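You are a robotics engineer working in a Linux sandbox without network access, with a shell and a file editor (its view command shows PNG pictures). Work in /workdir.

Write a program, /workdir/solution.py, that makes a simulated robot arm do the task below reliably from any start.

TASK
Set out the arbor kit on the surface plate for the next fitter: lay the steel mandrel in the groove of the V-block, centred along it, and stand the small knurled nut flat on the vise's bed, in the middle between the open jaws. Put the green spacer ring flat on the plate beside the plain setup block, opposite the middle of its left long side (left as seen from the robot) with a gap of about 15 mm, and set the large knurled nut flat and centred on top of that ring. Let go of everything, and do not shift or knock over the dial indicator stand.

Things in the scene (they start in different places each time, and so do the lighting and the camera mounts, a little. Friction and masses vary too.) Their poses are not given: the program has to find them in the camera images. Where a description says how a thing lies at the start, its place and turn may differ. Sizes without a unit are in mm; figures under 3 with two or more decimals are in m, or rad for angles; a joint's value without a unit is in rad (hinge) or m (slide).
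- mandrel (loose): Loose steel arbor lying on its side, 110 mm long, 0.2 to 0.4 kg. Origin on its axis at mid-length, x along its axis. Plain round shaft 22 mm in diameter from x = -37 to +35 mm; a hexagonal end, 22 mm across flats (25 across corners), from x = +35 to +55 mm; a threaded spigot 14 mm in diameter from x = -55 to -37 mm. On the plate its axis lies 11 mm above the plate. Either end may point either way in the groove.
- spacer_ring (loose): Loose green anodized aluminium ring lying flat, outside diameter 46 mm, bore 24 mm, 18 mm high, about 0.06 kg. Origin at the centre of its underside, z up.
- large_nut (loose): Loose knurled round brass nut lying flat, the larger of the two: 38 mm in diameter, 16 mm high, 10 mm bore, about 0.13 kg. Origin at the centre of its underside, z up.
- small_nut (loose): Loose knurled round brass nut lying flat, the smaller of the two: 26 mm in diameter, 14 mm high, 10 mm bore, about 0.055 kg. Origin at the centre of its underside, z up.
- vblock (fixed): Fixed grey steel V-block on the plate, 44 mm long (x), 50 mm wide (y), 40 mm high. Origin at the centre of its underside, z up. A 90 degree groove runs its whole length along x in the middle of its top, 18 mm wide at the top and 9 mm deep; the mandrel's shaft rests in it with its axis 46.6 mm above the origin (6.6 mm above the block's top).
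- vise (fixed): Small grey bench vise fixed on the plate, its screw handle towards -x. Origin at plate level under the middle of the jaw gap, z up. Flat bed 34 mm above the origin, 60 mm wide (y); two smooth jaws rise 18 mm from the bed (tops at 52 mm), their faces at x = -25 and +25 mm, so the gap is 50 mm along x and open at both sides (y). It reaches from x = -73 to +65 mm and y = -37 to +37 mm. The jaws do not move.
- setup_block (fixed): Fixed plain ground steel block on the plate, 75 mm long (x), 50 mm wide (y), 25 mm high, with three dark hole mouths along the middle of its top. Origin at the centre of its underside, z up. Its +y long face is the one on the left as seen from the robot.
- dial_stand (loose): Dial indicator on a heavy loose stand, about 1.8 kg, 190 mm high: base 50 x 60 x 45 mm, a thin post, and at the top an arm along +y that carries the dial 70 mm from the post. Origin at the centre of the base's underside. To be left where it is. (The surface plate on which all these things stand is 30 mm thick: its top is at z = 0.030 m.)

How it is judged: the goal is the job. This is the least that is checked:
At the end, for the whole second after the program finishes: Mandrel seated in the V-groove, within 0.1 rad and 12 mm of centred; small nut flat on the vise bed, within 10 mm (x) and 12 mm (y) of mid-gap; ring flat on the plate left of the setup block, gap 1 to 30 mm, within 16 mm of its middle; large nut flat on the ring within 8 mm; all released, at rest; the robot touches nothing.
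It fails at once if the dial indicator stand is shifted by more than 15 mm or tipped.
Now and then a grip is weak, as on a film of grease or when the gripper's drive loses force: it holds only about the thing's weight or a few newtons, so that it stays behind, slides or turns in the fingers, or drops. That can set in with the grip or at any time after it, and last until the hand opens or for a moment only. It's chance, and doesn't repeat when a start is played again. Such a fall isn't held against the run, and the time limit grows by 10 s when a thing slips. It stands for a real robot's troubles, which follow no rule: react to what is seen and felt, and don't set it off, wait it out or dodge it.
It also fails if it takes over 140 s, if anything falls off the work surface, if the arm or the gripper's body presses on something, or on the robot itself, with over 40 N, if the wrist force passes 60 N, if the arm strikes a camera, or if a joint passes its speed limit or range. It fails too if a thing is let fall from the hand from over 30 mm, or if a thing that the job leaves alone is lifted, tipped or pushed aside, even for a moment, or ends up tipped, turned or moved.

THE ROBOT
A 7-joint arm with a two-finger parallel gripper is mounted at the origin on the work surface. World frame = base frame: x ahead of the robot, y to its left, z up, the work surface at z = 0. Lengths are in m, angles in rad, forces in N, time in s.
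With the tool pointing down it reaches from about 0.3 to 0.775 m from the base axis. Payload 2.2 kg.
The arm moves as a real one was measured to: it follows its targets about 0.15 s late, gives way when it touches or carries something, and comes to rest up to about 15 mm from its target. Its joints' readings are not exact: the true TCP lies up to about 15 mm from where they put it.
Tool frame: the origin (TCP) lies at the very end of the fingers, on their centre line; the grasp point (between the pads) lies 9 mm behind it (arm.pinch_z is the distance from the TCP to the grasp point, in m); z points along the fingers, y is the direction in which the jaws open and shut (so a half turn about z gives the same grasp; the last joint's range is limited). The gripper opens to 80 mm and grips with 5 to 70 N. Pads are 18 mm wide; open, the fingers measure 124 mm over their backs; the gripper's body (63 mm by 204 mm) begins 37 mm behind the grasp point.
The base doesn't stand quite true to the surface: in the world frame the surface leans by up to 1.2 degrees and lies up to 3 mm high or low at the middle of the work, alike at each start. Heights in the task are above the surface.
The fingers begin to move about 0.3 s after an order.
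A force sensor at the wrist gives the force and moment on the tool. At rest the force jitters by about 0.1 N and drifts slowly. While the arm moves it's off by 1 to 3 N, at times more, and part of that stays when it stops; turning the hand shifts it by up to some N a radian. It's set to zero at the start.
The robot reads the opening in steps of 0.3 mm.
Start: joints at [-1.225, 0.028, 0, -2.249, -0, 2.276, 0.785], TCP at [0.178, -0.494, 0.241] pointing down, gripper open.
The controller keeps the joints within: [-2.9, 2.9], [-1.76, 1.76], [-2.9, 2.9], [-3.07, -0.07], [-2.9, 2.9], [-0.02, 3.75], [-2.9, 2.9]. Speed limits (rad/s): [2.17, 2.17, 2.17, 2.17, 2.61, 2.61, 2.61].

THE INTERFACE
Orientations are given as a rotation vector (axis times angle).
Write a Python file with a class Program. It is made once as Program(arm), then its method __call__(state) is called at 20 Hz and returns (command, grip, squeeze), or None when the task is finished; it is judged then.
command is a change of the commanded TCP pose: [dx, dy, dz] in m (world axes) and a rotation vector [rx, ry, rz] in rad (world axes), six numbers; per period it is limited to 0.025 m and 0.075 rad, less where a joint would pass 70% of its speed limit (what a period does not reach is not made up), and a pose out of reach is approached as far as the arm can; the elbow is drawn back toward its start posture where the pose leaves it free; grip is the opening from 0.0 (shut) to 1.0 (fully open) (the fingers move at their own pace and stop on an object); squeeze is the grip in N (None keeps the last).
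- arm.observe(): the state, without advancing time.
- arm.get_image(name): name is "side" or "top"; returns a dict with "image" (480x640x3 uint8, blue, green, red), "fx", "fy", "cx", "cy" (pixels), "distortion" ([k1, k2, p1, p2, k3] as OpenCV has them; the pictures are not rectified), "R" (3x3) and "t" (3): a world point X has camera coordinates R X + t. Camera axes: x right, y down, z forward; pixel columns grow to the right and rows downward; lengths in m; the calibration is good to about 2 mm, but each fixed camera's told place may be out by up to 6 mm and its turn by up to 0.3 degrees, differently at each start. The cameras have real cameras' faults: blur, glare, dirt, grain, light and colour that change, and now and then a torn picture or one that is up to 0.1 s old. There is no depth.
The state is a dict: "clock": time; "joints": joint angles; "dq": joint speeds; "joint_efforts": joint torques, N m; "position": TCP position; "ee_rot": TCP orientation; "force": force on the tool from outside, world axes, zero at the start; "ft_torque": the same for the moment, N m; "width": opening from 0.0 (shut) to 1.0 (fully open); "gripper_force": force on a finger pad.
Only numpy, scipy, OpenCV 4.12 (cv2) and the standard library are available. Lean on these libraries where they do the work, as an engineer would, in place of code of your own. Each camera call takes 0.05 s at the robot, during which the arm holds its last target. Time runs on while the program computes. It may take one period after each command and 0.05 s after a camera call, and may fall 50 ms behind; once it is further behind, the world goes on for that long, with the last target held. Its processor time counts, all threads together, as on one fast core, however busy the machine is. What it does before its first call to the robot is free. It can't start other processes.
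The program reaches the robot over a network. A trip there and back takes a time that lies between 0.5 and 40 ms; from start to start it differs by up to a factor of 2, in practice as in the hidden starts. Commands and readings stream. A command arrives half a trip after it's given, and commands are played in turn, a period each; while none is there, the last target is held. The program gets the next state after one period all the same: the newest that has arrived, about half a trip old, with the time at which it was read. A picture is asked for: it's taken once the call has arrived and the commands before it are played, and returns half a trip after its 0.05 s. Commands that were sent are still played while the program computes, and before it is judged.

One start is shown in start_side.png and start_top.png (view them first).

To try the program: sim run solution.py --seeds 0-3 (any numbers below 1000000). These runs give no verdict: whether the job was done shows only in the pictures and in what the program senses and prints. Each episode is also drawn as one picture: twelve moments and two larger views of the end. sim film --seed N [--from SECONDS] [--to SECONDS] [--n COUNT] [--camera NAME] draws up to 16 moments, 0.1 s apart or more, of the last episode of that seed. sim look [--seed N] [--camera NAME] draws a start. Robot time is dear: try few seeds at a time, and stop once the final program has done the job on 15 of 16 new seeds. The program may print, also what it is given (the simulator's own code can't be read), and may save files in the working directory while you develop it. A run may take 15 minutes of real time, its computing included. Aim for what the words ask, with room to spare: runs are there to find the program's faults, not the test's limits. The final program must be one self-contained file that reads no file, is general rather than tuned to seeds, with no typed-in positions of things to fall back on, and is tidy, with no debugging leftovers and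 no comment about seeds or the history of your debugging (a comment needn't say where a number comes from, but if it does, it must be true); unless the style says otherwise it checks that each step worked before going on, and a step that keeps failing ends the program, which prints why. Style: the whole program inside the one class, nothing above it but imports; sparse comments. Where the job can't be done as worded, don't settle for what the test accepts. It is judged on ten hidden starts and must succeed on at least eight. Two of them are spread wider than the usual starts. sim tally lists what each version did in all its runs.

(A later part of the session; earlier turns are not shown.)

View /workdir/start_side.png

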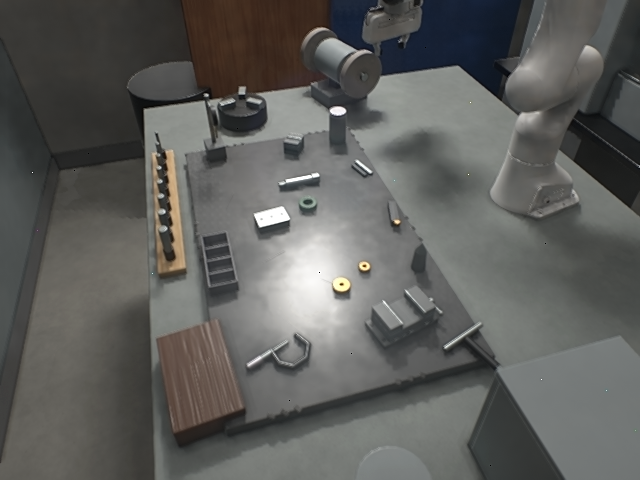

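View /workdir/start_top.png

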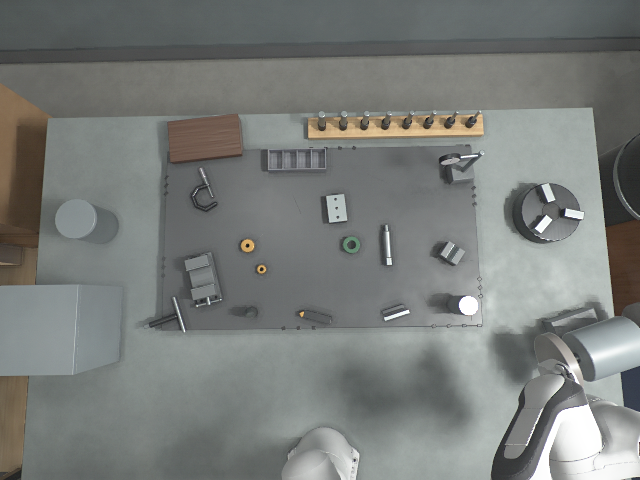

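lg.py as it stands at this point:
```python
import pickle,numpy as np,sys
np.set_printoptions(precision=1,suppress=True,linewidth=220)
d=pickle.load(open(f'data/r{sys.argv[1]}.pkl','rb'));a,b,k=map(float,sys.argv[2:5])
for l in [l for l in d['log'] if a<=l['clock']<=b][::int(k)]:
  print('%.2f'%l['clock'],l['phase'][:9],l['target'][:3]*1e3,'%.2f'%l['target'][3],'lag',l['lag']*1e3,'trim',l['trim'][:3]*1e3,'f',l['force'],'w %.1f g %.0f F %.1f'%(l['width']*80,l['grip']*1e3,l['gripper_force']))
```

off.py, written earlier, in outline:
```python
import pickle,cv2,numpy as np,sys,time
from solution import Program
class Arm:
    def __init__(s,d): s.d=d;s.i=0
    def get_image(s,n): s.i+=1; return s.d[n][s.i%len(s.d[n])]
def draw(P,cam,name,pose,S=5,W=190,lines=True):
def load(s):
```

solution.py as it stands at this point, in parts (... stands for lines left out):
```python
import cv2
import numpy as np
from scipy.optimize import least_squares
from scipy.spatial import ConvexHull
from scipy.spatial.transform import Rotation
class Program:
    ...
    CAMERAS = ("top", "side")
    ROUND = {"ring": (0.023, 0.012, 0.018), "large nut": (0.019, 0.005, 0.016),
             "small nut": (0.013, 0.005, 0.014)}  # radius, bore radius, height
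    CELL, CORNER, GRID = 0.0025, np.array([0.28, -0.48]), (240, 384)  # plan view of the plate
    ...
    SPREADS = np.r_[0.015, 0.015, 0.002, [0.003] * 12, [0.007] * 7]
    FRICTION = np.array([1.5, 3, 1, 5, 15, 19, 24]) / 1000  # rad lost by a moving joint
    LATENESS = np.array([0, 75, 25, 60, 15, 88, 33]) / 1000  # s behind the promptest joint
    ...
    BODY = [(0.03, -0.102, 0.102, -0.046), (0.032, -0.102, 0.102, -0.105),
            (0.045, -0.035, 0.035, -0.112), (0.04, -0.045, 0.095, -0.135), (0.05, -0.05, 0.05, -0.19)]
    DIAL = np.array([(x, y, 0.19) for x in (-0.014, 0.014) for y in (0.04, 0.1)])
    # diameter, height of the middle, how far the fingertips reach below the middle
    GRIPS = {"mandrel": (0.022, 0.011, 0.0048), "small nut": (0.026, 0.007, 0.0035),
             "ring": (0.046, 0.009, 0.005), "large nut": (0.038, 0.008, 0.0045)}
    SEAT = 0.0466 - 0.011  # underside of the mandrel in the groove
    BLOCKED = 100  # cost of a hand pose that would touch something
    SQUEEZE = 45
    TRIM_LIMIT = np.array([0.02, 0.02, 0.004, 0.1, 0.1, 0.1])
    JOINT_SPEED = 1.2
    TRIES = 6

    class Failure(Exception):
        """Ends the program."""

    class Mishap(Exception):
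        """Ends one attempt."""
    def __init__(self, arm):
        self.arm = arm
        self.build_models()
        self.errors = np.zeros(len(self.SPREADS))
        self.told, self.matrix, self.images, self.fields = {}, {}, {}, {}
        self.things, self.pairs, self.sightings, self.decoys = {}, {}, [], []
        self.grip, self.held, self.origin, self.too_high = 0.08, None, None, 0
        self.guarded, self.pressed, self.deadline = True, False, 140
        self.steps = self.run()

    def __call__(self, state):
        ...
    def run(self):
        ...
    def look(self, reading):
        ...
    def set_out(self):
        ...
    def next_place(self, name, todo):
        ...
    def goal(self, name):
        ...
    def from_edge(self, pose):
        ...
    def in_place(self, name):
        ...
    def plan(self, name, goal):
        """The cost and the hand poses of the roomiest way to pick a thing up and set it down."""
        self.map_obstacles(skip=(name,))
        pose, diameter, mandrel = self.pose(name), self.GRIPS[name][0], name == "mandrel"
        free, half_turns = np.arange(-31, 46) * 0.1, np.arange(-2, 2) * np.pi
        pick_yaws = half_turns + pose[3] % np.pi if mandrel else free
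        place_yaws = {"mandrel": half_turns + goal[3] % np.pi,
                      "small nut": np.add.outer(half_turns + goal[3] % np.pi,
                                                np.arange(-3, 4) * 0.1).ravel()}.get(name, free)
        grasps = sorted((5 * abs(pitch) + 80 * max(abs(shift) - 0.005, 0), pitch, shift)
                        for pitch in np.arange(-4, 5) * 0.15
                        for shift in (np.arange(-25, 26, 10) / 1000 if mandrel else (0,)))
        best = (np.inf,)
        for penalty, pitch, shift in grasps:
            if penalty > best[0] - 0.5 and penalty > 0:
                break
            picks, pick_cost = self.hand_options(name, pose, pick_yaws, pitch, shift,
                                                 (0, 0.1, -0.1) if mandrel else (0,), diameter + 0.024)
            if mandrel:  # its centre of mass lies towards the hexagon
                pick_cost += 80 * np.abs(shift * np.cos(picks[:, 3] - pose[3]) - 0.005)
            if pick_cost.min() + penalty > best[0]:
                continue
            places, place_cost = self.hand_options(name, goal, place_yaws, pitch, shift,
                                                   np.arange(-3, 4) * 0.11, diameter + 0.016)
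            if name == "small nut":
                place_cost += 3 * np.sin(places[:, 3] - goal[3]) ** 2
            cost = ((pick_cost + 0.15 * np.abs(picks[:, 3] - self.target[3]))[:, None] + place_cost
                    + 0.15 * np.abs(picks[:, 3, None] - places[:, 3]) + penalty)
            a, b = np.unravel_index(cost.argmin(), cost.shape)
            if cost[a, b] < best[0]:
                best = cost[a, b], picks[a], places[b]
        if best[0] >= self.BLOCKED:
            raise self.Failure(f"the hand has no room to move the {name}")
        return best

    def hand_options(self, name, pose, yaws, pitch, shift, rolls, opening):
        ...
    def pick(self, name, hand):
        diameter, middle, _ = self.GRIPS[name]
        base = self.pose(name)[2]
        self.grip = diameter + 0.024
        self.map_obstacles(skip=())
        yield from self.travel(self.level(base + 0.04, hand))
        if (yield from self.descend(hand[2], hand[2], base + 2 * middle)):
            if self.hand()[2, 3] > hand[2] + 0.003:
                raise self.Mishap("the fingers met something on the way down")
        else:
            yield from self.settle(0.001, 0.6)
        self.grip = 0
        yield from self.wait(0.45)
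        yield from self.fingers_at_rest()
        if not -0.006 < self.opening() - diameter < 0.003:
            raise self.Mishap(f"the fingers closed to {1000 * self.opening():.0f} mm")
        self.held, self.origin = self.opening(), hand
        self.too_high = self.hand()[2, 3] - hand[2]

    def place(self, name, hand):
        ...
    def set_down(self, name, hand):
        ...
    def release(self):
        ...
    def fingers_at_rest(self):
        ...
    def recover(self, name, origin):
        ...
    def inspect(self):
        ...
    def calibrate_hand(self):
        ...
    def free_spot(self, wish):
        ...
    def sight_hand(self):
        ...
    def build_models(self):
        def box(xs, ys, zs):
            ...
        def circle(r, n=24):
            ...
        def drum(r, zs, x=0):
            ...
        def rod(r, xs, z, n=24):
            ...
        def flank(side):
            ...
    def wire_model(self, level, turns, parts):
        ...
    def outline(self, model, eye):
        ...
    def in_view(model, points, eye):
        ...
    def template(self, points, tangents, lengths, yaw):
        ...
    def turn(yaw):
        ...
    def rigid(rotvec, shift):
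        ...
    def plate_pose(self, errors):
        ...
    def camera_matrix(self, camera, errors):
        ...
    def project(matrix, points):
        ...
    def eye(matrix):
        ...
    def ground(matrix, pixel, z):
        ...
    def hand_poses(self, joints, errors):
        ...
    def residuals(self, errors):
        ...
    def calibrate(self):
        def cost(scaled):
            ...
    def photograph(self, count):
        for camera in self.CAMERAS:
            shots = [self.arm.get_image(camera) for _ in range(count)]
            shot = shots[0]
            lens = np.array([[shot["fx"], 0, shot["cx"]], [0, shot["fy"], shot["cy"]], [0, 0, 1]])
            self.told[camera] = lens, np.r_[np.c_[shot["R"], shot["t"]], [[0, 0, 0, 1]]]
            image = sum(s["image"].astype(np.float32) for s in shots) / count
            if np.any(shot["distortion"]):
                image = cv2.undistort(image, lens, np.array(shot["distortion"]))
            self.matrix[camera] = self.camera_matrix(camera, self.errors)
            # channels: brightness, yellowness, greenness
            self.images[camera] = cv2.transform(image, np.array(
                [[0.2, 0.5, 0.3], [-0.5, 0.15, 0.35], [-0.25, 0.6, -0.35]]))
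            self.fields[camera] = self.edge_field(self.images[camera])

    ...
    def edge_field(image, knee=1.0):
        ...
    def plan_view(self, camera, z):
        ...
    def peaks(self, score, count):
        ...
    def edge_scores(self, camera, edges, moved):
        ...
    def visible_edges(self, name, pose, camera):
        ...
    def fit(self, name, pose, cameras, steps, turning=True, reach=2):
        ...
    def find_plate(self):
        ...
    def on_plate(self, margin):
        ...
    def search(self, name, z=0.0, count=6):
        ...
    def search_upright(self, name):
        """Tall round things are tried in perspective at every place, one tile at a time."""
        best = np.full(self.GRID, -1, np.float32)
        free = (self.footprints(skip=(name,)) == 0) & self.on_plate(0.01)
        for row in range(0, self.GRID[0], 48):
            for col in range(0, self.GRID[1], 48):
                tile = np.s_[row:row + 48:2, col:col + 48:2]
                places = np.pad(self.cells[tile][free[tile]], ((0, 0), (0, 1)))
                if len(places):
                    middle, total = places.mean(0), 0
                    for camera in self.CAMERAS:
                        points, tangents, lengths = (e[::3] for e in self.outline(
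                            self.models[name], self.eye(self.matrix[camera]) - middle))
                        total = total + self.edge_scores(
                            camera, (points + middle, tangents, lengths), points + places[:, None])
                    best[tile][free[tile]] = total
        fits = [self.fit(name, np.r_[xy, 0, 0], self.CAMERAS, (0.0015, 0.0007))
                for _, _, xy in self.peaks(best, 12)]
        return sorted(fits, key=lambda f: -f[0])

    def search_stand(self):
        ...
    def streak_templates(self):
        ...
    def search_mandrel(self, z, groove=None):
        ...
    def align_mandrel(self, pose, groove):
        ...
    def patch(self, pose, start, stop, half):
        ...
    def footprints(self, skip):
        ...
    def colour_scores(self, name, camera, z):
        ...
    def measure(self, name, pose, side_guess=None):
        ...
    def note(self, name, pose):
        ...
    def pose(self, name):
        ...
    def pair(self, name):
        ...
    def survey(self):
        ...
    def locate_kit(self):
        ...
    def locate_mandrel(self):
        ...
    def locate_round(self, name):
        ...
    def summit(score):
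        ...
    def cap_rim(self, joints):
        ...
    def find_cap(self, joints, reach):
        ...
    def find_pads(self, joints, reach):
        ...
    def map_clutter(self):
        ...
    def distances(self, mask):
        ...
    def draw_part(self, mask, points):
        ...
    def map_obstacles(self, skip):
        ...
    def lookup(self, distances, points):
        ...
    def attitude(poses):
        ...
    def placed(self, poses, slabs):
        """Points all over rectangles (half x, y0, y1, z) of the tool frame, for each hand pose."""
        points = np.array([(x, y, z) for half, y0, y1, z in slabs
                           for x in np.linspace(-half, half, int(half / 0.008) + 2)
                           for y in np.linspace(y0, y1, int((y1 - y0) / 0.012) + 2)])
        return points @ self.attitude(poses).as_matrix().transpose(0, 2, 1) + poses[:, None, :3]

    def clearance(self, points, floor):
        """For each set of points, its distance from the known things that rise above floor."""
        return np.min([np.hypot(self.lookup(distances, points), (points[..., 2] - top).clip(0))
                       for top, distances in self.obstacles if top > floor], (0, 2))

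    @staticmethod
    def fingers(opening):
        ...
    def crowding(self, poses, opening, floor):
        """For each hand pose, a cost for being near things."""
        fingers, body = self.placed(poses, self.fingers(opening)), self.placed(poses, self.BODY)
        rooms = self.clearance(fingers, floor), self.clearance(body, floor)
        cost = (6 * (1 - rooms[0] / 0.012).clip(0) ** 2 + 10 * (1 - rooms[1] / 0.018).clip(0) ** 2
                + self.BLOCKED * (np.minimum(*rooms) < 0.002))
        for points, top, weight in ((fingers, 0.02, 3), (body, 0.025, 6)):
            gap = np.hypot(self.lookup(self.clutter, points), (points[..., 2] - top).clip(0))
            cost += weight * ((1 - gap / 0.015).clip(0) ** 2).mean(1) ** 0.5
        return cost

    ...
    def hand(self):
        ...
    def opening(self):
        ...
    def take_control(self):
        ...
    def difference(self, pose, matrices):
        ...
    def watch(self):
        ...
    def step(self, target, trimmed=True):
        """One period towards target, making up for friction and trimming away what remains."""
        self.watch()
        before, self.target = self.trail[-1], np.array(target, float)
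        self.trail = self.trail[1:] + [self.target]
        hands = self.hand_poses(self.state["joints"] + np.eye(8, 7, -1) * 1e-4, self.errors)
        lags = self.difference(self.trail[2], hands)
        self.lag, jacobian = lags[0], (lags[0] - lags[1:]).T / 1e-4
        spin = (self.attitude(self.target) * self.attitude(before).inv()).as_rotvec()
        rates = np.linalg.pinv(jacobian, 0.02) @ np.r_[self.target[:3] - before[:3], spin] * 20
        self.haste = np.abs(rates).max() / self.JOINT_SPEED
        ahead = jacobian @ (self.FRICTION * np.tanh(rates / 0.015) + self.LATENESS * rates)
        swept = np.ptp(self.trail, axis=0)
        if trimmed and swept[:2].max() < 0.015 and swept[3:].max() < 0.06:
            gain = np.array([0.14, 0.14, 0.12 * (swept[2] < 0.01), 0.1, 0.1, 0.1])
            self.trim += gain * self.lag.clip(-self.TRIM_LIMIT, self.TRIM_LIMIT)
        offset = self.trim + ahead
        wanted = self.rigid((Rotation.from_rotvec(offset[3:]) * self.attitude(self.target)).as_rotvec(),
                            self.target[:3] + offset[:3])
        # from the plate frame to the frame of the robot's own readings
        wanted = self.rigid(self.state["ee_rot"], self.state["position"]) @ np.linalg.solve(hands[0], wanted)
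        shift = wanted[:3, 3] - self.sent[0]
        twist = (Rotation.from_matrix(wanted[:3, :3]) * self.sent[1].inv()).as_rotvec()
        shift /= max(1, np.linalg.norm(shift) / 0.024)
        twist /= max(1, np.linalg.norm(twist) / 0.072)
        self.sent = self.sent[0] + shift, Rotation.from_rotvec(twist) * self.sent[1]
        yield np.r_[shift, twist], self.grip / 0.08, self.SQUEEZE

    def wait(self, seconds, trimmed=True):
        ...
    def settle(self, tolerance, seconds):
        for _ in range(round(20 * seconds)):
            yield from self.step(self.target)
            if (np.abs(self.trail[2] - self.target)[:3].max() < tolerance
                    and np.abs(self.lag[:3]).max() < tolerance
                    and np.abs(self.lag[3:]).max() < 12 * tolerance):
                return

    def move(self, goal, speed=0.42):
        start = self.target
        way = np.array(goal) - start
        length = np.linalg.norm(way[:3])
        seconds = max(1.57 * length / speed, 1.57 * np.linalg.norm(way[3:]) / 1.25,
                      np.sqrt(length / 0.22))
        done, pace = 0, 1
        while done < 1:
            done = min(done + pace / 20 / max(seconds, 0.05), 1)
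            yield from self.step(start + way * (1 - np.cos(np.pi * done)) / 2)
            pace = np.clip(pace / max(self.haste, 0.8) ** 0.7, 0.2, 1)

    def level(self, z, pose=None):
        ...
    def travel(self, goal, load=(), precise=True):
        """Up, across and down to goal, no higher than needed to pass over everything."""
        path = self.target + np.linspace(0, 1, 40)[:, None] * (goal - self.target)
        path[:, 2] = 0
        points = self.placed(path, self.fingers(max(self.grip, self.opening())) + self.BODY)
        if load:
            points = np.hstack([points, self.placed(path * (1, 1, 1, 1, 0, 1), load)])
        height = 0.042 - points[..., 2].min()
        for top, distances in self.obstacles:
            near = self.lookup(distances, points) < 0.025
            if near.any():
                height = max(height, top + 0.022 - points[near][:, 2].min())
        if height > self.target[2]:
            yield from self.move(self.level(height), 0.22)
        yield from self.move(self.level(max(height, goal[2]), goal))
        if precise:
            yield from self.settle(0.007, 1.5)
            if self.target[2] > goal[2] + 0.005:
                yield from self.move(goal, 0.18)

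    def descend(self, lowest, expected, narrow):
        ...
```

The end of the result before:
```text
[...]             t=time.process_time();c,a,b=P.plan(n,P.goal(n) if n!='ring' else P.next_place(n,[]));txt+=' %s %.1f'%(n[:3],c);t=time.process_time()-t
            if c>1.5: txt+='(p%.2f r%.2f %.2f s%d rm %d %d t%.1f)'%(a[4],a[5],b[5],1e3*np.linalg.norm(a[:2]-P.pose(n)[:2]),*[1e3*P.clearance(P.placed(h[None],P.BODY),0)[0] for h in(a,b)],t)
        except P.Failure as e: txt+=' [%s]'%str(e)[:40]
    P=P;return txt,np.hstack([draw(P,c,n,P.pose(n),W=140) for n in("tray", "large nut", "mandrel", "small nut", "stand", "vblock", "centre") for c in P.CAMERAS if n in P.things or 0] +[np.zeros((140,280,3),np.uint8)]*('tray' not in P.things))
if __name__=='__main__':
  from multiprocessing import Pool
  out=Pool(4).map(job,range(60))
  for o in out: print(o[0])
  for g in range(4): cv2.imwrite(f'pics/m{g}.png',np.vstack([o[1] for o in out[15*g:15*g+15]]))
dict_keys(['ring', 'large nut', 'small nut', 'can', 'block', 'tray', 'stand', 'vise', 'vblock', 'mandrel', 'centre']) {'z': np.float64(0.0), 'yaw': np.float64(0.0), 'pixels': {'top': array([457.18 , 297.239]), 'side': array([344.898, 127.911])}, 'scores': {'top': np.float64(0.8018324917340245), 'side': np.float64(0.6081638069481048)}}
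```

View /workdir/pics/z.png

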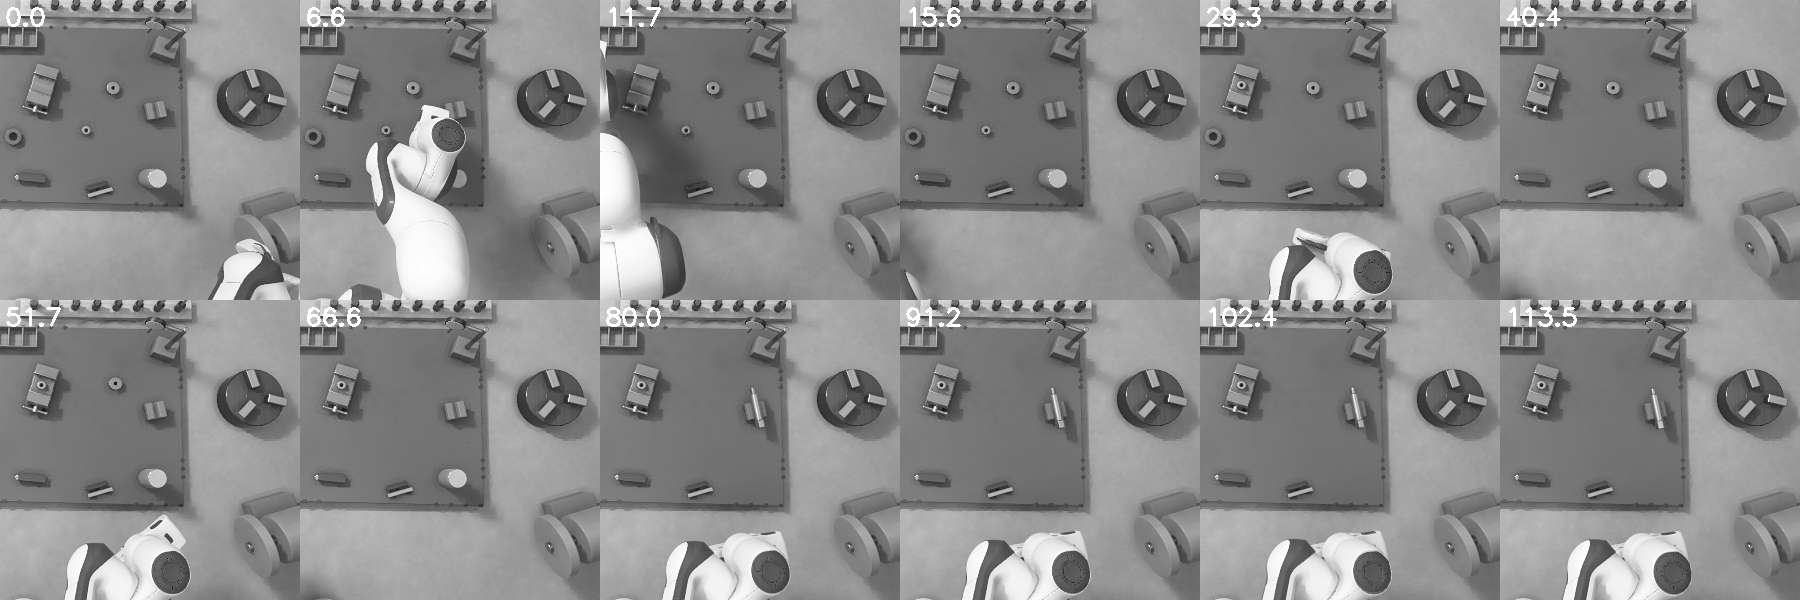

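```bash
cd /workdir && python3 lg.py 3 74.5 80.5 2; cat > clr.py <<'E'
# true clearance of the hand from the things to be left alone, from the logged joints
from off import *
np.set_printoptions(precision=2,suppress=True,linewidth=220)
from scipy.spatial.transform import Rotation as R
for s in sys.argv[1:]:
    d=pickle.load(open(f'data/r{s}.pkl','rb'));P=Program(None);P.told=d['told'];P.errors=d['errors'];P.things=d['things']
    P.matrix={c:P.camera_matrix(c,P.errors) for c in P.CAMERAS};L=d['log']
    H=P.hand_poses([l['joints'] for l in L],P.errors);out=''
    for n in ('can','stand','centre','tray'):
        if n not in P.things: continue
        P.map_obstacles(skip=P.things.keys()-{n});c=[]
        for h,l in zip(H,L):
            p=P.placed(np.zeros((1,6)),P.fingers(.08*l['width'])+P.BODY)[0]*(1,-1,-1)
            c.append(P.clearance((p@h[:3,:3].T+h[:3,3])[None],0)[0])
        k=np.argmin(c);out+=' %s %.0f@%.1f'%(n,c[k]*1e3,L[k]['clock'])
    lag=np.array([l['lag'] for l in L]);tr=np.array([l['trim'] for l in L])
    print(s,out,'maxlag %.0f maxtrim %.0f'%(1e3*np.linalg.norm(lag[:,:3],axis=1).max(),1e3*np.linalg.norm(tr[:,:3],axis=1).max()),'dq',np.abs([l['dq'] for l in L]).max(0))
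E
python3 clr.py 3 4 5 6 7 8 2 19 21
```

```text
74.54 place man [ 586.3 -313.9   76.2] 0.19 lag [ 8.1  3.4  1.1 23.3  0.4  4.2] trim [-1.1 -2.6 -6.7] f [-0.1 -0.9 -3.5] w 21.0 g 0 F 44.9
74.64 place man [ 585.4 -328.7   76.2] 0.20 lag [ 8.1  3.5  1.5 23.4 -0.8  5.7] trim [-1.1 -2.6 -6.7] f [ 0.6 -1.3 -3.6] w 21.0 g 0 F 44.9
74.74 place man [ 584.7 -338.8   76.2] 0.20 lag [ 8.5  3.6  2.7 23.4 -3.1  7. ] trim [-1.1 -2.6 -6.7] f [-0.  -0.9 -3.3] w 21.0 g 0 F 44.9
74.84 place man [ 584.4 -343.8   76.2] 0.20 lag [ 9.   3.6  4.3 23.2 -6.2  8. ] trim [-1.1 -2.6 -6.7] f [-0.7 -0.8 -3.3] w 21.0 g 0 F 44.9
74.94 place man [ 584.4 -344.4   76.2] 0.20 lag [  9.6   3.3   6.2  22.5 -10.    8.8] trim [-1.1 -2.6 -6.7] f [ 0.  -0.8 -3.5] w 21.0 g 0 F 44.9
75.04 place man [ 584.4 -344.4   76.2] 0.20 lag [  9.7   2.9   8.1  21.5 -12.1   9.3] trim [ 1.7 -1.8 -4.9] f [-0.2 -0.8 -3.8] w 21.0 g 0 F 44.9
75.14 place man [ 584.4 -344.4   76.2] 0.20 lag [ 8.   3.5  7.2 22.9 -8.8  9.9] trim [ 4.1 -0.9 -3. ] f [-0.8 -0.2 -4.1] w 21.0 g 0 F 44.9
75.24 place man [ 584.4 -344.4   74.7] 0.20 lag [ 3.5  2.9  3.9 24.7 -0.4  6.9] trim [ 5.4  0.  -1.9] f [-0.3  0.  -2.8] w 21.0 g 0 F 44.9
75.34 place man [ 584.4 -344.4   70.2] 0.20 lag [-0.3  1.4  1.3 23.9  5.7  4. ] trim [ 5.5  0.5 -1.4] f [ 0.2  0.2 -2.8] w 21.0 g 0 F 44.9
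75.44 place man [ 584.4 -344.4   64.2] 0.20 lag [-2.   0.1 -0.5 20.6  9.1  3.4] trim [ 5.   0.6 -1.3] f [ 0.6  0.4 -2.5] w 21.0 g 0 F 44.9
75.54 place man [ 584.4 -344.4   58.3] 0.20 lag [-1.5 -0.6 -1.2 14.6  6.7  4.7] trim [ 4.5  0.5 -1.3] f [ 0.1 -0.  -2.8] w 21.0 g 0 F 44.9
75.64 place man [ 584.4 -344.4   53.8] 0.20 lag [ 0.2 -0.9 -0.5  7.6  0.4  6.7] trim [ 4.5  0.3 -1.3] f [ 0.1 -0.7 -3.4] w 21.0 g 0 F 44.9
75.74 place man [ 584.4 -344.4   50.5] 0.20 lag [ 1.6 -0.9  0.6  1.3 -6.   8.5] trim [ 4.9 -0.  -1.3] f [-0.3  0.2 -3.6] w 21.0 g 0 F 44.9
75.84 place man [ 584.4 -344.4   48.2] 0.20 lag [  2.   -0.8   1.4  -3.1 -10.1   9.5] trim [ 5.4 -0.2 -1.3] f [-0.1 -0.1 -4. ] w 21.0 g 0 F 44.9
75.94 place man [ 584.4 -344.4   46.2] 0.20 lag [  1.6  -0.7   1.4  -5.8 -11.5   9.9] trim [ 5.9 -0.4 -1. ] f [-0.4 -0.3 -3.5] w 21.0 g 0 F 44.9
76.04 place man [ 584.4 -344.4   44.2] 0.20 lag [  0.9  -0.8   0.8  -7.6 -11.7   9.8] trim [ 6.2 -0.6 -0.8] f [-0.1  0.1 -3.1] w 21.0 g 0 F 44.9
76.14 place man [ 584.4 -344.4   42.2] 0.20 lag [  0.5  -1.   -0.   -9.2 -11.6   9.7] trim [ 6.4 -0.9 -0.7] f [ 0.2  0.1 -3.2] w 21.0 g 0 F 44.9
76.24 place man [ 584.4 -344.4   40.2] 0.20 lag [-0.  -0.5 -1.6 -8.9 -9.2 10.2] trim [ 6.4 -1.1 -1. ] f [ 0.2 -0.3 -1.7] w 21.0 g 0 F 44.9
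76.34 place man [ 584.4 -344.4   38.2] 0.20 lag [-0.5  0.1 -3.1 -8.  -5.8 10.3] trim [ 6.3 -1.1 -1.6] f [ 0.3 -0.6 -0.4] w 21.0 g 0 F 44.9
76.44 place man [ 584.4 -344.4   36.2] 0.20 lag [-1.   1.1 -4.4 -6.2 -1.6  9.5] trim [ 6.1 -0.9 -2.6] f [-0.1 -1.3  0.7] w 21.0 g 0 F 44.9
76.54 place man [ 584.4 -344.4   38.2] 0.20 lag [-1.4  2.4 -5.3 -3.7  2.8  8.3] trim [ 6.1 -0.9 -2.6] f [ 0.7 -2.4  1.8] w 21.0 g 0 F 44.9
76.64 place man [ 584.4 -344.4   38.2] 0.20 lag [-1.5  3.8 -4.2 -1.8  5.8  7.3] trim [ 6.1 -0.9 -2.6] f [ 0.6 -2.6  0.4] w 21.0 g 37 F 44.9
76.74 place man [ 584.4 -344.4   38.2] 0.20 lag [-1.5  3.8 -4.1 -2.3  6.   7.6] trim [ 6.1 -0.9 -2.6] f [ 0.3 -3.3  0.1] w 21.0 g 37 F 44.9
76.84 place man [ 584.4 -344.4   38.2] 0.20 lag [-1.5  3.8 -4.1 -2.6  6.2  7.7] trim [ 6.1 -0.9 -2.6] f [ 0.4 -3.6  0.2] w 21.0 g 37 F 44.9
76.94 place man [ 584.4 -344.4   38.2] 0.20 lag [-1.5  3.7 -4.1 -3.2  6.5  7.8] trim [ 6.1 -0.9 -2.6] f [ 0.2 -1.2  0.1] w 22.3 g 37 F 0.1
77.04 place man [ 584.4 -344.4   38.2] 0.20 lag [-2.8  1.4 -3.9 -6.2  7.9  5.1] trim [ 6.1 -0.9 -2.6] f [-0.2  0.4  0. ] w 30.2 g 37 F 0.0
77.14 place man [ 584.4 -344.4   38.2] 0.20 lag [-3.8 -0.4 -3.9 -7.9  8.8  2.9] trim [ 6.1 -0.9 -2.6] f [ 0.   0.3 -0.1] w 35.9 g 37 F 0.0
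77.24 place man [ 584.4 -344.4   38.2] 0.20 lag [-3.8 -0.3 -3.9 -8.1  8.9  3. ] trim [ 6.1 -0.9 -2.6] f [ 0.  -0.  -0.1] w 36.9 g 37 F 0.0
77.34 place man [ 584.4 -344.4   38.6] 0.20 lag [-3.5  0.1 -3.8 -8.5  9.1  4. ] trim [ 5.6 -0.8 -3.1] f [-0.  -0.1 -0.1] w 36.9 g 37 F 0.0
77.44 place man [ 584.4 -344.4   41.7] 0.20 lag [-3.4  0.3 -3.8 -9.2  9.5  4.6] trim [ 4.6 -0.8 -4. ] f [-0.2 -0.1  0. ] w 36.9 g 37 F 0.0
77.54 place man [ 584.4 -344.4   47.2] 0.20 lag [-3.4  0.2 -3.4 -9.5  9.6  4.6] trim [ 3.7 -0.7 -4.9] f [-0.1  0.  -0. ] w 36.9 g 37 F 0.0
77.64 place man [ 584.4 -344.4   53.9] 0.20 lag [-3.5  0.3 -0.4 -9.4  9.7  4.5] trim [ 2.7 -0.6 -4.9] f [-0.1 -0.1 -0.3] w 36.9 g 37 F 0.0
77.74 place man [ 584.4 -344.4   60.1] 0.20 lag [-3.9  0.7  3.1 -7.4 10.9  3.3] trim [ 1.6 -0.5 -4.9] f [-0.   0.3 -0.6] w 36.9 g 37 F 0.0
77.84 place man [ 584.4 -344.4   64.6] 0.20 lag [-4.2  1.2  4.1 -5.7 10.9  1.2] trim [ 0.5 -0.2 -4.9] f [-0.2  0.2  0. ] w 36.9 g 37 F 0.0
77.94 place man [ 584.4 -344.4   66.2] 0.20 lag [-4.3  1.5  2.4 -4.7  9.8 -0.8] trim [-0.7  0.2 -4.9] f [-0.5 -0.4  0.4] w 36.9 g 37 F 0.0
78.04 inspect [ 584.4 -344.4   71.1] 0.20 lag [-4.1  1.7 -0.  -4.2  8.  -2.5] trim [-1.9  0.7 -4.9] f [-0.2  0.   0.5] w 36.9 g 37 F 0.0
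78.14 inspect [ 584.4 -344.4   84.1] 0.20 lag [-3.5  1.7 -1.4 -3.2  7.1 -3.9] trim [-2.9  1.2 -4.9] f [-0.3  0.1  0.1] w 36.9 g 37 F 0.0
78.24 inspect [ 584.4 -344.4  100.1] 0.20 lag [-2.1  1.1  1.7 -4.2  2.2 -5.6] trim [-3.6  1.6 -4.9] f [-0.5 -0.  -1.4] w 36.9 g 37 F 0.0
78.34 inspect [ 584.4 -344.4  113.1] 0.20 lag [-1.5  1.2  6.  -4.5 -0.7 -7.1] trim [-4.   1.9 -4.9] f [-0.1 -0.6 -1.5] w 36.9 g 37 F 0.0
78.44 inspect [ 584.4 -344.4  118. ] 0.20 lag [-1.2  1.4  5.1 -4.1 -0.6 -8. ] trim [-4.4  2.2 -4.9] f [-1.3  0.6 -1.3] w 36.9 g 37 F 0.0
78.54 inspect [ 579.9 -343.2  118.3] 0.20 lag [-0.8  1.4 -0.6 -3.6  1.3 -8. ] trim [-4.7  2.6 -4.9] f [ 0.1 -0.1  0.9] w 36.9 g 37 F 0.0
78.64 inspect [ 566.6 -339.4  119.2] 0.20 lag [ 0.2  0.9 -6.3 -1.5  5.3 -8.5] trim [-4.7  2.8 -4.9] f [ 0.1 -0.6  2. ] w 36.9 g 37 F 0.0
78.74 inspect [ 545.3 -333.4  120.6] 0.20 lag [  2.2  -0.9  -3.3  -4.5  -6.3 -11.3] trim [-4.7  2.8 -4.9] f [ 1.8 -1.   2.9] w 36.9 g 37 F 0.0
78.84 inspect [ 517.  -325.4  122.4] 0.20 lag [  4.2  -3.3  10.4 -13.7 -29.1 -12.1] trim [-4.7  2.8 -4.9] f [ 1.2 -0.6  1. ] w 36.9 g 37 F 0.0
78.94 inspect [ 483.4 -315.9  124.6] 0.20 lag [  5.7  -4.   24.4 -21.9 -49.  -11.8] trim [-4.7  2.8 -4.9] f [ 1.8 -0.9 -0.8] w 36.9 g 37 F 0.0
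79.04 inspect [ 446.2 -305.4  127.1] 0.20 lag [  7.3  -3.9  32.2 -29.5 -63.9 -12.6] trim [-4.7  2.8 -4.9] f [ 0.9 -0.8  0.1] w 36.9 g 37 F 0.0
79.14 inspect [ 407.5 -294.5  129.6] 0.20 lag [  9.8  -3.8  33.5 -35.5 -74.3 -13.5] trim [-4.7  2.8 -4.9] f [ 0.3 -0.5 -1.3] w 36.9 g 37 F 0.0
79.24 inspect [ 369.2 -283.7  132.2] 0.20 lag [ 12.8  -4.8  31.2 -39.6 -80.  -14.5] trim [-4.7  2.8 -4.9] f [ 0.5  0.2 -0.2] w 36.9 g 37 F 0.0
79.34 inspect [ 333.6 -273.6  134.5] 0.20 lag [ 14.7  -6.1  27.4 -40.8 -79.8 -16.2] trim [-4.7  2.8 -4.9] f [-0.1 -1.1 -1. ] w 36.9 g 37 F 0.0
79.44 inspect [ 302.5 -264.8  136.5] 0.20 lag [ 16.5  -7.5  23.9 -41.5 -78.4 -17.3] trim [-4.7  2.8 -4.9] f [ 0.6 -1.4  0.1] w 36.9 g 37 F 0.0
79.54 inspect [ 277.5 -257.8  138.2] 0.20 lag [ 16.6  -8.   20.4 -40.  -73.1 -18.6] trim [-4.7  2.8 -4.9] f [ 0.8 -0.4 -0.2] w 36.9 g 37 F 0.0
79.64 inspect [ 260.1 -252.8  139.3] 0.20 lag [ 14.9  -7.9  16.2 -36.4 -64.6 -20. ] trim [-4.7  2.8 -4.9] f [-1.8  0.3  0. ] w 36.9 g 37 F 0.0
79.74 inspect [ 251.1 -250.3  139.9] 0.20 lag [ 11.9  -7.   11.3 -29.5 -52.2 -20.9] trim [-4.7  2.8 -4.9] f [-1.4  0.6 -0. ] w 36.9 g 37 F 0.0
79.84 inspect [ 250. -250.  140.] 0.20 lag [  8.8  -5.8   6.5 -19.7 -37.  -20.5] trim [-4.7  2.8 -4.9] f [-0.4  0.4  0.7] w 36.9 g 37 F 0.0
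79.94 inspect [ 250. -250.  140.] 0.20 lag [  7.4  -5.6   2.5 -11.4 -24.  -17. ] trim [-3.7  2.  -4.6] f [-1.3  0.6 -0.2] w 36.9 g 37 F 0.0
3  can 0@79.3 stand 11@58.8 centre 12@19.2 tray 17@13.4 maxlag 46 maxtrim 11 dq [0.63 1.17 0.51 1.49 0.44 0.47 1.23]
4  can 22@49.0 stand 57@33.3 centre 14@17.7 tray 28@13.1 maxlag 40 maxtrim 11 dq [0.59 1.1  0.64 1.34 0.41 0.5  1.83]
5  can 21@29.2 stand 24@50.1 centre 18@77.5 tray 34@36.9 maxlag 17 maxtrim 8 dq [0.63 1.09 0.58 1.41 0.4  0.61 1.5 ]
6  can 13@73.0 stand 21@19.5 centre 40@15.9 tray 49@12.7 maxlag 15 maxtrim 7 dq [0.66 1.08 0.53 1.22 0.65 0.65 1.43]
7  can 29@65.7 stand 42@45.6 centre 18@70.4 tray 18@58.4 maxlag 16 maxtrim 8 dq [0.69 1.05 0.73 1.4  0.61 0.62 1.52]
8  can 16@27.6 stand 5@61.0 centre 19@36.1 tray 62@12.6 maxlag 66 maxtrim 40 dq [0.65 1.21 0.67 1.84 0.41 1.1  1.81]
2  can 15@74.7 stand 62@33.4 centre 18@14.3 tray 38@12.9 maxlag 15 maxtrim 8 dq [0.77 1.19 0.62 1.15 0.78 0.66 1.36]
19  can 6@69.4 stand 4@71.2 centre 43@14.4 tray 71@51.1 maxlag 59 maxtrim 52 dq [1.16 1.07 1.44 1.22 1.75 0.76 1.78]
21  can 47@10.4 stand 44@30.1 centre 29@20.7 tray 25@77.2 maxlag 29 maxtrim 15 dq [1.09 1.04 1.17 1.3  1.69 0.68 1.85]
```

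```bash
cd /workdir && export OMP_NUM_THREADS=1 OPENBLAS_NUM_THREADS=1 && cat > st.py <<'E'
from off import *
def job(s):
    P=load(s);st=P.pose('stand');dial=st[:2]+P.turn(st[3])[:2,1]*.07;o='%2d stand %s can %s'%(s,st[:2].round(2),P.pose('can')[:2].round(2) if 'can' in P.things else '')
    for n in list(P.GRIPS)+['vblock','vise','spot']:
        p=(P.goal('ring') if n=='spot' else P.pose(n))[:2];r=p/np.linalg.norm(p);l=np.array([-r[1],r[0]])
        for q in (st[:2],dial):
            a,b=(q-p)@r,(q-p)@l
            if a<0.02 and np.hypot(a,b)<.22: o+=' %s(%.0f,%.0f)'%(n,a*1e3,b*1e3)
    return o
from multiprocessing import Pool
for o in Pool(4).map(job,range(60)): print(o)
E
python3 st.py
```

```text
 0 stand [ 0.69 -0.38] can [ 0.38 -0.37]
 1 stand [ 0.7  -0.32] can [ 0.36 -0.35]
 2 stand [ 0.76 -0.37] can [ 0.47 -0.23]
 3 stand [ 0.76 -0.38] can [ 0.4  -0.33]
 4 stand [ 0.7  -0.34] can [ 0.37 -0.36]
 5 stand [ 0.78 -0.38] can [ 0.37 -0.32]
 6 stand [ 0.68 -0.37] can [ 0.5  -0.25]
 7 stand [ 0.74 -0.34] can [ 0.37 -0.36]
 8 stand [ 0.7  -0.39] can [ 0.38 -0.33]
 9 stand [ 0.74 -0.37] can [ 0.4  -0.38]
10 stand [ 0.68 -0.32] can [ 0.36 -0.36]
11 stand [ 0.66 -0.38] can [ 0.4  -0.35]
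12 stand [ 0.73 -0.37] can [ 0.38 -0.34]
13 stand [ 0.71 -0.38] can [ 0.36 -0.36]
14 stand [ 0.72 -0.35] can [ 0.38 -0.39]
15 stand [ 0.72 -0.34] can [ 0.37 -0.32]
16 stand [ 0.74 -0.38] can [ 0.39 -0.37]
17 stand [ 0.75 -0.35] can [ 0.48 -0.21]
18 stand [ 0.71 -0.37] can [ 0.37 -0.35]
19 stand [ 0.66 -0.37] can [ 0.41 -0.36] small nut(17,-103)
20 stand [ 0.68 -0.38] can [ 0.39 -0.34] ring(-12,-154)
21 stand [ 0.71 -0.37] can [ 0.39 -0.33]
22 stand [ 0.69 -0.38] can [ 0.38 -0.34]
23 stand [ 0.74 -0.35] can [ 0.39 -0.39]
24 stand [ 0.76 -0.38] can [ 0.47 -0.25]
25 stand [ 0.73 -0.33] can [ 0.4  -0.36]
26 stand [ 0.76 -0.38] can [ 0.4  -0.32]
27 stand [ 0.73 -0.36] can [ 0.4  -0.33]
28 stand [ 0.74 -0.32] can [ 0.4  -0.36]
29 stand [ 0.71 -0.34] can [ 0.39 -0.39]
30 stand [ 0.75 -0.37] can [ 0.37 -0.33]
31 stand [ 0.67 -0.37] can [ 0.51 -0.24]
32 stand [ 0.71 -0.33] can [ 0.36 -0.35]
33 stand [ 0.74 -0.38] can [ 0.39 -0.32]
34 stand [ 0.71 -0.35] can [ 0.36 -0.36]
35 stand [ 0.73 -0.31] can [ 0.4  -0.36]
36 stand [ 0.7  -0.36] can [ 0.36 -0.36]
37 stand [ 0.71 -0.38] can [ 0.41 -0.37]
38 stand [ 0.74 -0.35] can [ 0.37 -0.38]
39 stand [ 0.68 -0.33] can [ 0.37 -0.36]
40 stand [ 0.69 -0.33] can [ 0.36 -0.36]
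41 stand [ 0.71 -0.33] can [ 0.38 -0.39]
42 stand [ 0.69 -0.37] can [ 0.38 -0.38]
43 stand [ 0.74 -0.37] can [ 0.37 -0.33]
44 stand [ 0.66 -0.36] can [ 0.38 -0.33]
45 stand [ 0.75 -0.37] can [ 0.38 -0.37]
46 stand [ 0.69 -0.32] can [ 0.38 -0.33]
47 stand [ 0.76 -0.37] can [ 0.38 -0.33]
48 stand [ 0.7  -0.36] can [ 0.41 -0.37]
49 stand [ 0.7  -0.39] can [ 0.38 -0.35]
50 stand [ 0.73 -0.38] can [ 0.47 -0.22]
51 stand [ 0.7  -0.32] can [ 0.36 -0.32]
52 stand [ 0.67 -0.34] can [ 0.37 -0.34]
53 stand [ 0.7  -0.37] can [ 0.36 -0.36]
54 stand [ 0.7  -0.38] can [ 0.49 -0.34]
55 stand [ 0.68 -0.34] can [ 0.36 -0.36]
56 stand [ 0.74 -0.35] can [ 0.37 -0.36]
57 stand [ 0.7 -0.3] can [ 0.48 -0.23]
58 stand [ 0.68 -0.38] can [ 0.37 -0.38]
59 stand [ 0.71 -0.38] can [ 0.39 -0.37]
```

```bash
cd /workdir && export OMP_NUM_THREADS=1 OPENBLAS_NUM_THREADS=1 && cp solution.py v7.py && cat > e1.py <<'E'
exec(open('ed.py').read())
rep('''    JOINT_SPEED = 1.2
''','''    JOINT_SPEEDS = np.array([2.17] * 4 + [2.61] * 3)
    TALL = 0.06  # things higher than this are loose and topple easily
''')
rep('''        hands = self.hand_poses(self.state["joints"] + np.eye(8, 7, -1) * 1e-4, self.errors)
        lags = self.difference(self.trail[2], hands)
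        self.lag, jacobian = lags[0], (lags[0] - lags[1:]).T / 1e-4
        spin = (self.attitude(self.target) * self.attitude(before).inv()).as_rotvec()
        rates = np.linalg.pinv(jacobian, 0.02) @ np.r_[self.target[:3] - before[:3], spin] * 20
        self.haste = np.abs(rates).max() / self.JOINT_SPEED
        ahead = jacobian @ (self.FRICTION * np.tanh(rates / 0.015) + self.LATENESS * rates)
        swept = np.ptp(self.trail, axis=0)
''','''        joints = self.state["joints"]
        soon = joints + 0.15 * self.state["dq"] + np.eye(8, 7, -1) * 1e-4
        hands = self.hand_poses(np.vstack([joints, soon]), self.errors)
        lags = self.difference(self.trail[2], hands)
        self.lag, jacobian = lags[0], (lags[1] - lags[2:]).T / 1e-4
        to_rates = 20 * np.linalg.pinv(jacobian, 0.02)
        spin = (self.attitude(self.target) * self.attitude(before).inv()).as_rotvec()
        rates = to_rates @ np.r_[self.target[:3] - before[:3], spin]
        self.haste = max(np.abs(rates / self.JOINT_SPEEDS).max() / 0.45,
                         np.linalg.norm(self.lag[:3]) / 0.016)
        ahead = jacobian @ (self.FRICTION * np.tanh(rates / 0.015) + self.LATENESS * rates)
        swept = np.ptp(self.trail, axis=0)
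''')
rep('''            self.trim += gain * self.lag.clip(-self.TRIM_LIMIT, self.TRIM_LIMIT)
''','''            self.trim += gain * self.lag.clip(-self.TRIM_LIMIT, self.TRIM_LIMIT)
        elif trimmed:
            self.trim += 0.12 * (self.lag - self.lag.clip(-self.SLACK, self.SLACK))
''')
rep('''    JOINT_SPEEDS =''','''    SLACK = np.array([0.008] * 3 + [0.03] * 3)  # lag that is left untrimmed on the move
    JOINT_SPEEDS =''')
rep('''        shift /= max(1, np.linalg.norm(shift) / 0.024)
        twist /= max(1, np.linalg.norm(twist) / 0.072)
''','''        # the controller would drop whatever exceeds its limits
        excess = max(1, np.linalg.norm(shift) / 0.024, np.linalg.norm(twist) / 0.072,
                     np.abs(to_rates @ np.r_[shift, twist] / self.JOINT_SPEEDS).max() / 0.6)
        shift, twist = shift / excess, twist / excess
''')
between('''    def move(self, goal''','''        done, pace = 0, 1''','''    def room(self, poses):
        """For each hand pose, its distance from the tall things."""
        return self.clearance(self.hull(poses, max(self.grip, self.opening())), self.TALL)

    def move(self, goal, speed=0.42):
        start = self.target
        way = np.array(goal) - start
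        length = np.linalg.norm(way[:3])
        room = self.room(start + np.linspace(0, 1, 12)[:, None] * way).min()
        speed = min(speed, 0.04 + 8 * room)
        seconds = max(1.57 * length / speed, 1.57 * np.linalg.norm(way[3:]) / 1.25,
                      np.sqrt(length / 0.22))
''')
rep('''        points = self.placed(path, self.fingers(max(self.grip, self.opening())) + self.BODY)
''','''        points = self.hull(path, max(self.grip, self.opening()))
''')
rep('''            near = self.lookup(distances, points) < 0.025
            if near.any():
                height = max(height, top + 0.022 - points[near][:, 2].min())
''','''            margin = 0.035 if top > self.TALL else 0.025
            near = self.lookup(distances, points) < margin
            if near.any():
                height = max(height, top + margin - points[near][:, 2].min())
''')
rep('''            yield from self.settle(0.007, 1.5)
''','''            yield from self.settle(np.clip(self.room(goal[None])[0] / 5, 0.0015, 0.007), 2)
''')
rep('''    def clearance(self, points, floor):''','''    def body(self, poses):
        """Points on the gripper's body and under the wrist joint, which lies towards the base."""
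        wrists = poses[:, :3] - self.attitude(poses).apply((0, 0, 0.22))
        grid = np.mgrid[-0.14:-0.03:0.02, -0.055:0.12:0.02, -0.055:0:1].reshape(3, -1).T
        housing = [w + grid @ self.turn(np.arctan2(w[1], w[0])).T for w in wrists]
        return np.hstack([self.placed(poses, self.BODY), housing])

    def hull(self, poses, opening):
        return np.hstack([self.placed(poses, self.fingers(opening)), self.body(poses)])

    def clearance(self, points, floor):''')
rep('''self.fingers(opening)), self.placed(poses, self.BODY)
''','''self.fingers(opening)), self.body(poses)
''')
rep('''                + self.BLOCKED * (np''','''                + 6 * (1 - self.clearance(body, self.TALL) / 0.03).clip(0) ** 2
                + self.BLOCKED * (np''')
s=s.replace('> 0.775]','> 0.79]').replace('> 0.775)]','> 0.79)]')
# a grasp that met something is not tried again
rep('''            if pick_cost.min() + penalty > best[0]:''','''            for failed in self.failed_picks:
                same = np.linalg.norm(picks[:, :2] - failed[:2], axis=1) < 0.008
                pick_cost += 4 * same * np.cos(picks[:, 3] - failed[3]) ** 8
            if pick_cost.min() + penalty > best[0]:''')
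rep('''                raise self.Mishap("the fingers met something on the way down")''','''                self.failed_picks.append(hand)
                raise self.Mishap("the fingers met something on the way down")''')
rep('''        self.steps = self.run()''','''        self.failed_picks = []
        self.steps = self.run()''')
rep('''        for camera in self.CAMERAS:
            (points, tangents, lengths), share = self.visible_edges("mandrel", pose, camera)
            points = points @ turn.T + pose[:3]
            total = total + share / 2 * self.edge_scores(''','''        for camera, weight in zip(self.CAMERAS, (0.7, 0.3)):
            (points, tangents, lengths), share = self.visible_edges("mandrel", pose, camera)
            points = points @ turn.T + pose[:3]
            total = total + share * weight * self.edge_scores(''')
save()
E
python3 e1.py; python3 off.py
```

```text
 0 res 1.4 11 | man 3.2(p0.00 r-0.10 0.00 s5 rm 9 47 t0.2) sma 0.9 rin 0.1 lar 0.1
 1 res 1.4 11 | man 0.5 sma 0.1 rin 1.5 lar 2.1(p-0.15 r0.00 0.00 s1 rm 29 38 t1.3)
 2 res 1.7 11 | man 1.7(p0.00 r0.00 0.00 s5 rm 20 47 t0.1) sma 4.1(p0.00 r0.00 0.33 s0 rm 31 16 t0.6) rin 0.5 lar 0.1
 3 res 1.5 11 | man 0.1 sma 0.1 rin 0.2 lar 0.1
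 4 res 1.3 11 | man 0.2 sma 0.1 rin 0.1 lar 0.1
 5 res 1.8 11 | man 0.3 sma 1.9(p0.00 r0.00 -0.22 s0 rm 76 27 t0.3) rin 0.1 lar 0.1
 6 res 1.1 11 | man 0.3 sma 0.3 rin 4.2(p-0.30 r0.00 -0.11 s2 rm 48 18 t2.9) lar 2.0(p0.00 r0.00 -0.22 s0 rm 27 27 t0.6)
 7 res 1.5 11 | man 2.3(p0.00 r0.10 0.00 s5 rm 17 47 t0.2) sma 0.0 rin 0.1 lar 0.3
 8 res 1.6 11 | man 14.3(p0.60 r0.00 0.00 s19 rm 7 49 t0.6) sma 0.1 rin 0.6 lar 0.7
 9 res 1.2 11 | man 0.0 sma 0.0 rin 0.3 lar 0.1
10 res 1.7 11 | man 0.2 sma 0.0 [the setup block is too near the plate's ] lar 0.8
11 res 1.4 11 | man 0.2 sma 1.9(p-0.15 r0.00 0.00 s1 rm 17 27 t0.2) rin 0.1 lar 0.2
12 res 1.0 11 | man 0.3 sma 0.1 [the setup block is too near the plate's ] lar 1.5(p0.00 r0.00 0.00 s0 rm 32 42 t0.8)
13 res 1.3 12 | man 1.1 sma 0.1 rin 0.7 lar 0.3
14 res 2.3 11 | man 0.1 sma 0.0 rin 0.3 lar 0.1
15 res 1.8 11 | man 0.2 sma 0.4 rin 0.1 lar 0.1
16 res 1.0 11 | man 0.2 sma 0.2 rin 0.6 lar 0.7
17 res 1.6 11 | man 0.1 sma 0.3 rin 5.1(p-0.30 r0.00 -0.11 s2 rm 29 18 t1.9) lar 2.9(p-0.30 r0.00 0.00 s2 rm 21 21 t1.2)
18 res 0.8 11 | man 0.2 sma 0.3 rin 0.1 lar 0.7
19 res 1.2 11 | man 13.6(p-0.30 r0.00 0.33 s22 rm 132 8 t0.9) sma 0.8 rin 0.6 lar 0.6
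20 res 1.0 11 | man 0.4 sma 1.4 rin 0.1 lar 0.1
21 res 3.5 11 | man 0.2 sma 1.0 [something is in the ring's place] lar 2.3(p-0.15 r0.00 0.00 s1 rm 12 38 t0.4)
22 res 1.6 11 | man 1.1 sma 0.3 rin 0.9 lar 0.9
23 res 1.9 11 | man 0.3 sma 0.2 rin 0.1 lar 0.1
24 res 2.0 11 | man 0.5 sma 5.0(p-0.15 r0.00 0.33 s1 rm 56 15 t0.5) rin 0.1 lar 0.6
25 res 1.9 11 | man 0.4 sma 0.1 rin 0.9 lar 0.7
26 res 1.6 11 | man 0.0 sma 0.1 rin 0.2 lar 0.1
27 res 1.4 11 | man 0.1 sma 6.0(p-0.45 r0.00 0.00 s3 rm 12 17 t0.4) rin 1.2 lar 0.1
28 res 1.2 11 | man 1.8(p0.00 r0.00 -0.11 s4 rm 80 20 t0.2) sma 0.2 [the setup block is too near the plate's ] lar 1.6(p0.00 r0.00 0.00 s0 rm 45 42 t0.8)
29 res 0.9 11 | man 0.2 sma 0.2 rin 0.1 lar 1.3
30 res 1.4 11 | man 0.8 sma 0.8 rin 1.0 lar 0.6
31 res 1.0 11 | man 0.2 sma 2.8(p0.00 r0.00 0.00 s0 rm 30 14 t0.5) rin 0.2 lar 2.2(p0.30 r0.00 0.00 s2 rm 20 43 t1.0)
32 res 1.4 11 | man 1.3 sma 0.4 [something is in the ring's place] lar 0.3
33 res 1.9 11 | man 0.2 sma 0.1 [the setup block is too near the plate's ] lar 0.4
34 res 1.2 11 | man 0.3 sma 0.0 rin 0.2 lar 0.2
35 res 1.7 11 | man 0.4 sma 0.2 [something is in the ring's place] lar 0.2
36 res 0.8 11 | man 0.1 sma 0.0 rin 0.5 lar 0.1
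37 res 1.6 11 | man 12.0(p0.60 r0.00 0.00 s19 rm 10 49 t0.6) sma 0.2 rin 0.1 lar 0.1
38 res 0.5 11 | man 1.8(p0.00 r0.00 -0.11 s4 rm 44 20 t0.2) sma 0.1 rin 6.5(p-0.30 r0.00 -0.33 s2 rm 28 23 t2.8) lar 0.6
39 res 2.8 11 | man 0.3 sma 0.1 rin 2.6(p-0.15 r0.00 0.00 s1 rm 15 21 t1.6) lar 0.1
40 res 1.9 11 | man 0.2 sma 0.2 rin 2.2(p0.00 r0.00 0.00 s0 rm 26 17 t1.4) lar 11.4(p-0.45 r0.00 0.00 s3 rm 8 28 t1.4)
41 res 1.2 11 | man 3.5(p0.45 r0.10 0.00 s1 rm 14 41 t0.2) sma 0.2 rin 0.8 lar 0.6
42 res 1.0 11 | man 0.3 sma 0.0 rin 0.3 lar 0.2
43 res 1.0 11 | man 0.5 sma 0.1 rin 0.1 lar 0.1
44 res 2.7 11 | man 4.0(p0.15 r0.10 0.00 s6 rm 9 42 t0.4) sma 0.1 rin 0.1 lar 0.1
45 res 1.9 12 | man 1.1 sma 0.2 [the setup block is too near the plate's ] lar 0.3
46 res 1.0 11 | man 1.0 sma 7.2(p-0.30 r0.00 0.00 s2 rm 10 23 t0.4) rin 1.3 lar 0.1
47 res 1.9 12 | man 0.4 sma 0.0 rin 0.3 lar 0.1
48 res 1.1 11 | man 0.3 sma 0.7 rin 4.2(p-0.45 r0.00 0.00 s3 rm 18 39 t1.2) lar 1.1
49 res 2.1 11 | man 0.4 sma 0.0 rin 0.5 lar 0.1
50 res 0.8 11 | man 0.2 sma 3.2(p0.00 r0.00 0.00 s0 rm 29 18 t0.3) rin 1.0 lar 0.9
51 res 1.7 11 | man 1.7(p0.15 r0.00 0.00 s3 rm 18 22 t0.2) sma 0.4 rin 0.6 lar 0.3
52 res 1.0 11 | man 3.4(p0.00 r0.00 0.33 s5 rm 76 20 t0.4) sma 0.1 rin 0.9 lar 0.9
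53 res 1.6 11 | man 1.8(p-0.15 r-0.10 0.00 s3 rm 17 46 t0.1) sma 0.3 rin 0.2 lar 0.2
54 res 1.4 11 | man 1.9(p0.15 r0.10 0.00 s3 rm 16 37 t0.1) sma 0.1 rin 0.1 lar 0.1
55 res 1.6 11 | man 1.2 sma 0.0 rin 0.1 lar 0.2
56 res 1.2 11 | man 0.3 sma 0.3 rin 1.6(p-0.15 r0.00 0.00 s1 rm 22 21 t0.8) lar 0.2
57 res 1.4 11 | man 0.3 sma 0.9 rin 0.1 lar 0.1
58 res 0.8 11 | man 0.2 sma 10.0(p0.60 r0.00 0.00 s5 rm 31 11 t0.8) rin 0.1 lar 0.1
59 res 1.5 11 | man 2.1(p0.15 r0.00 0.00 s3 rm 51 21 t0.2) sma 0.4 rin 1.9(p0.00 r0.00 0.00 s0 rm 22 15 t1.0) lar 1.1
```

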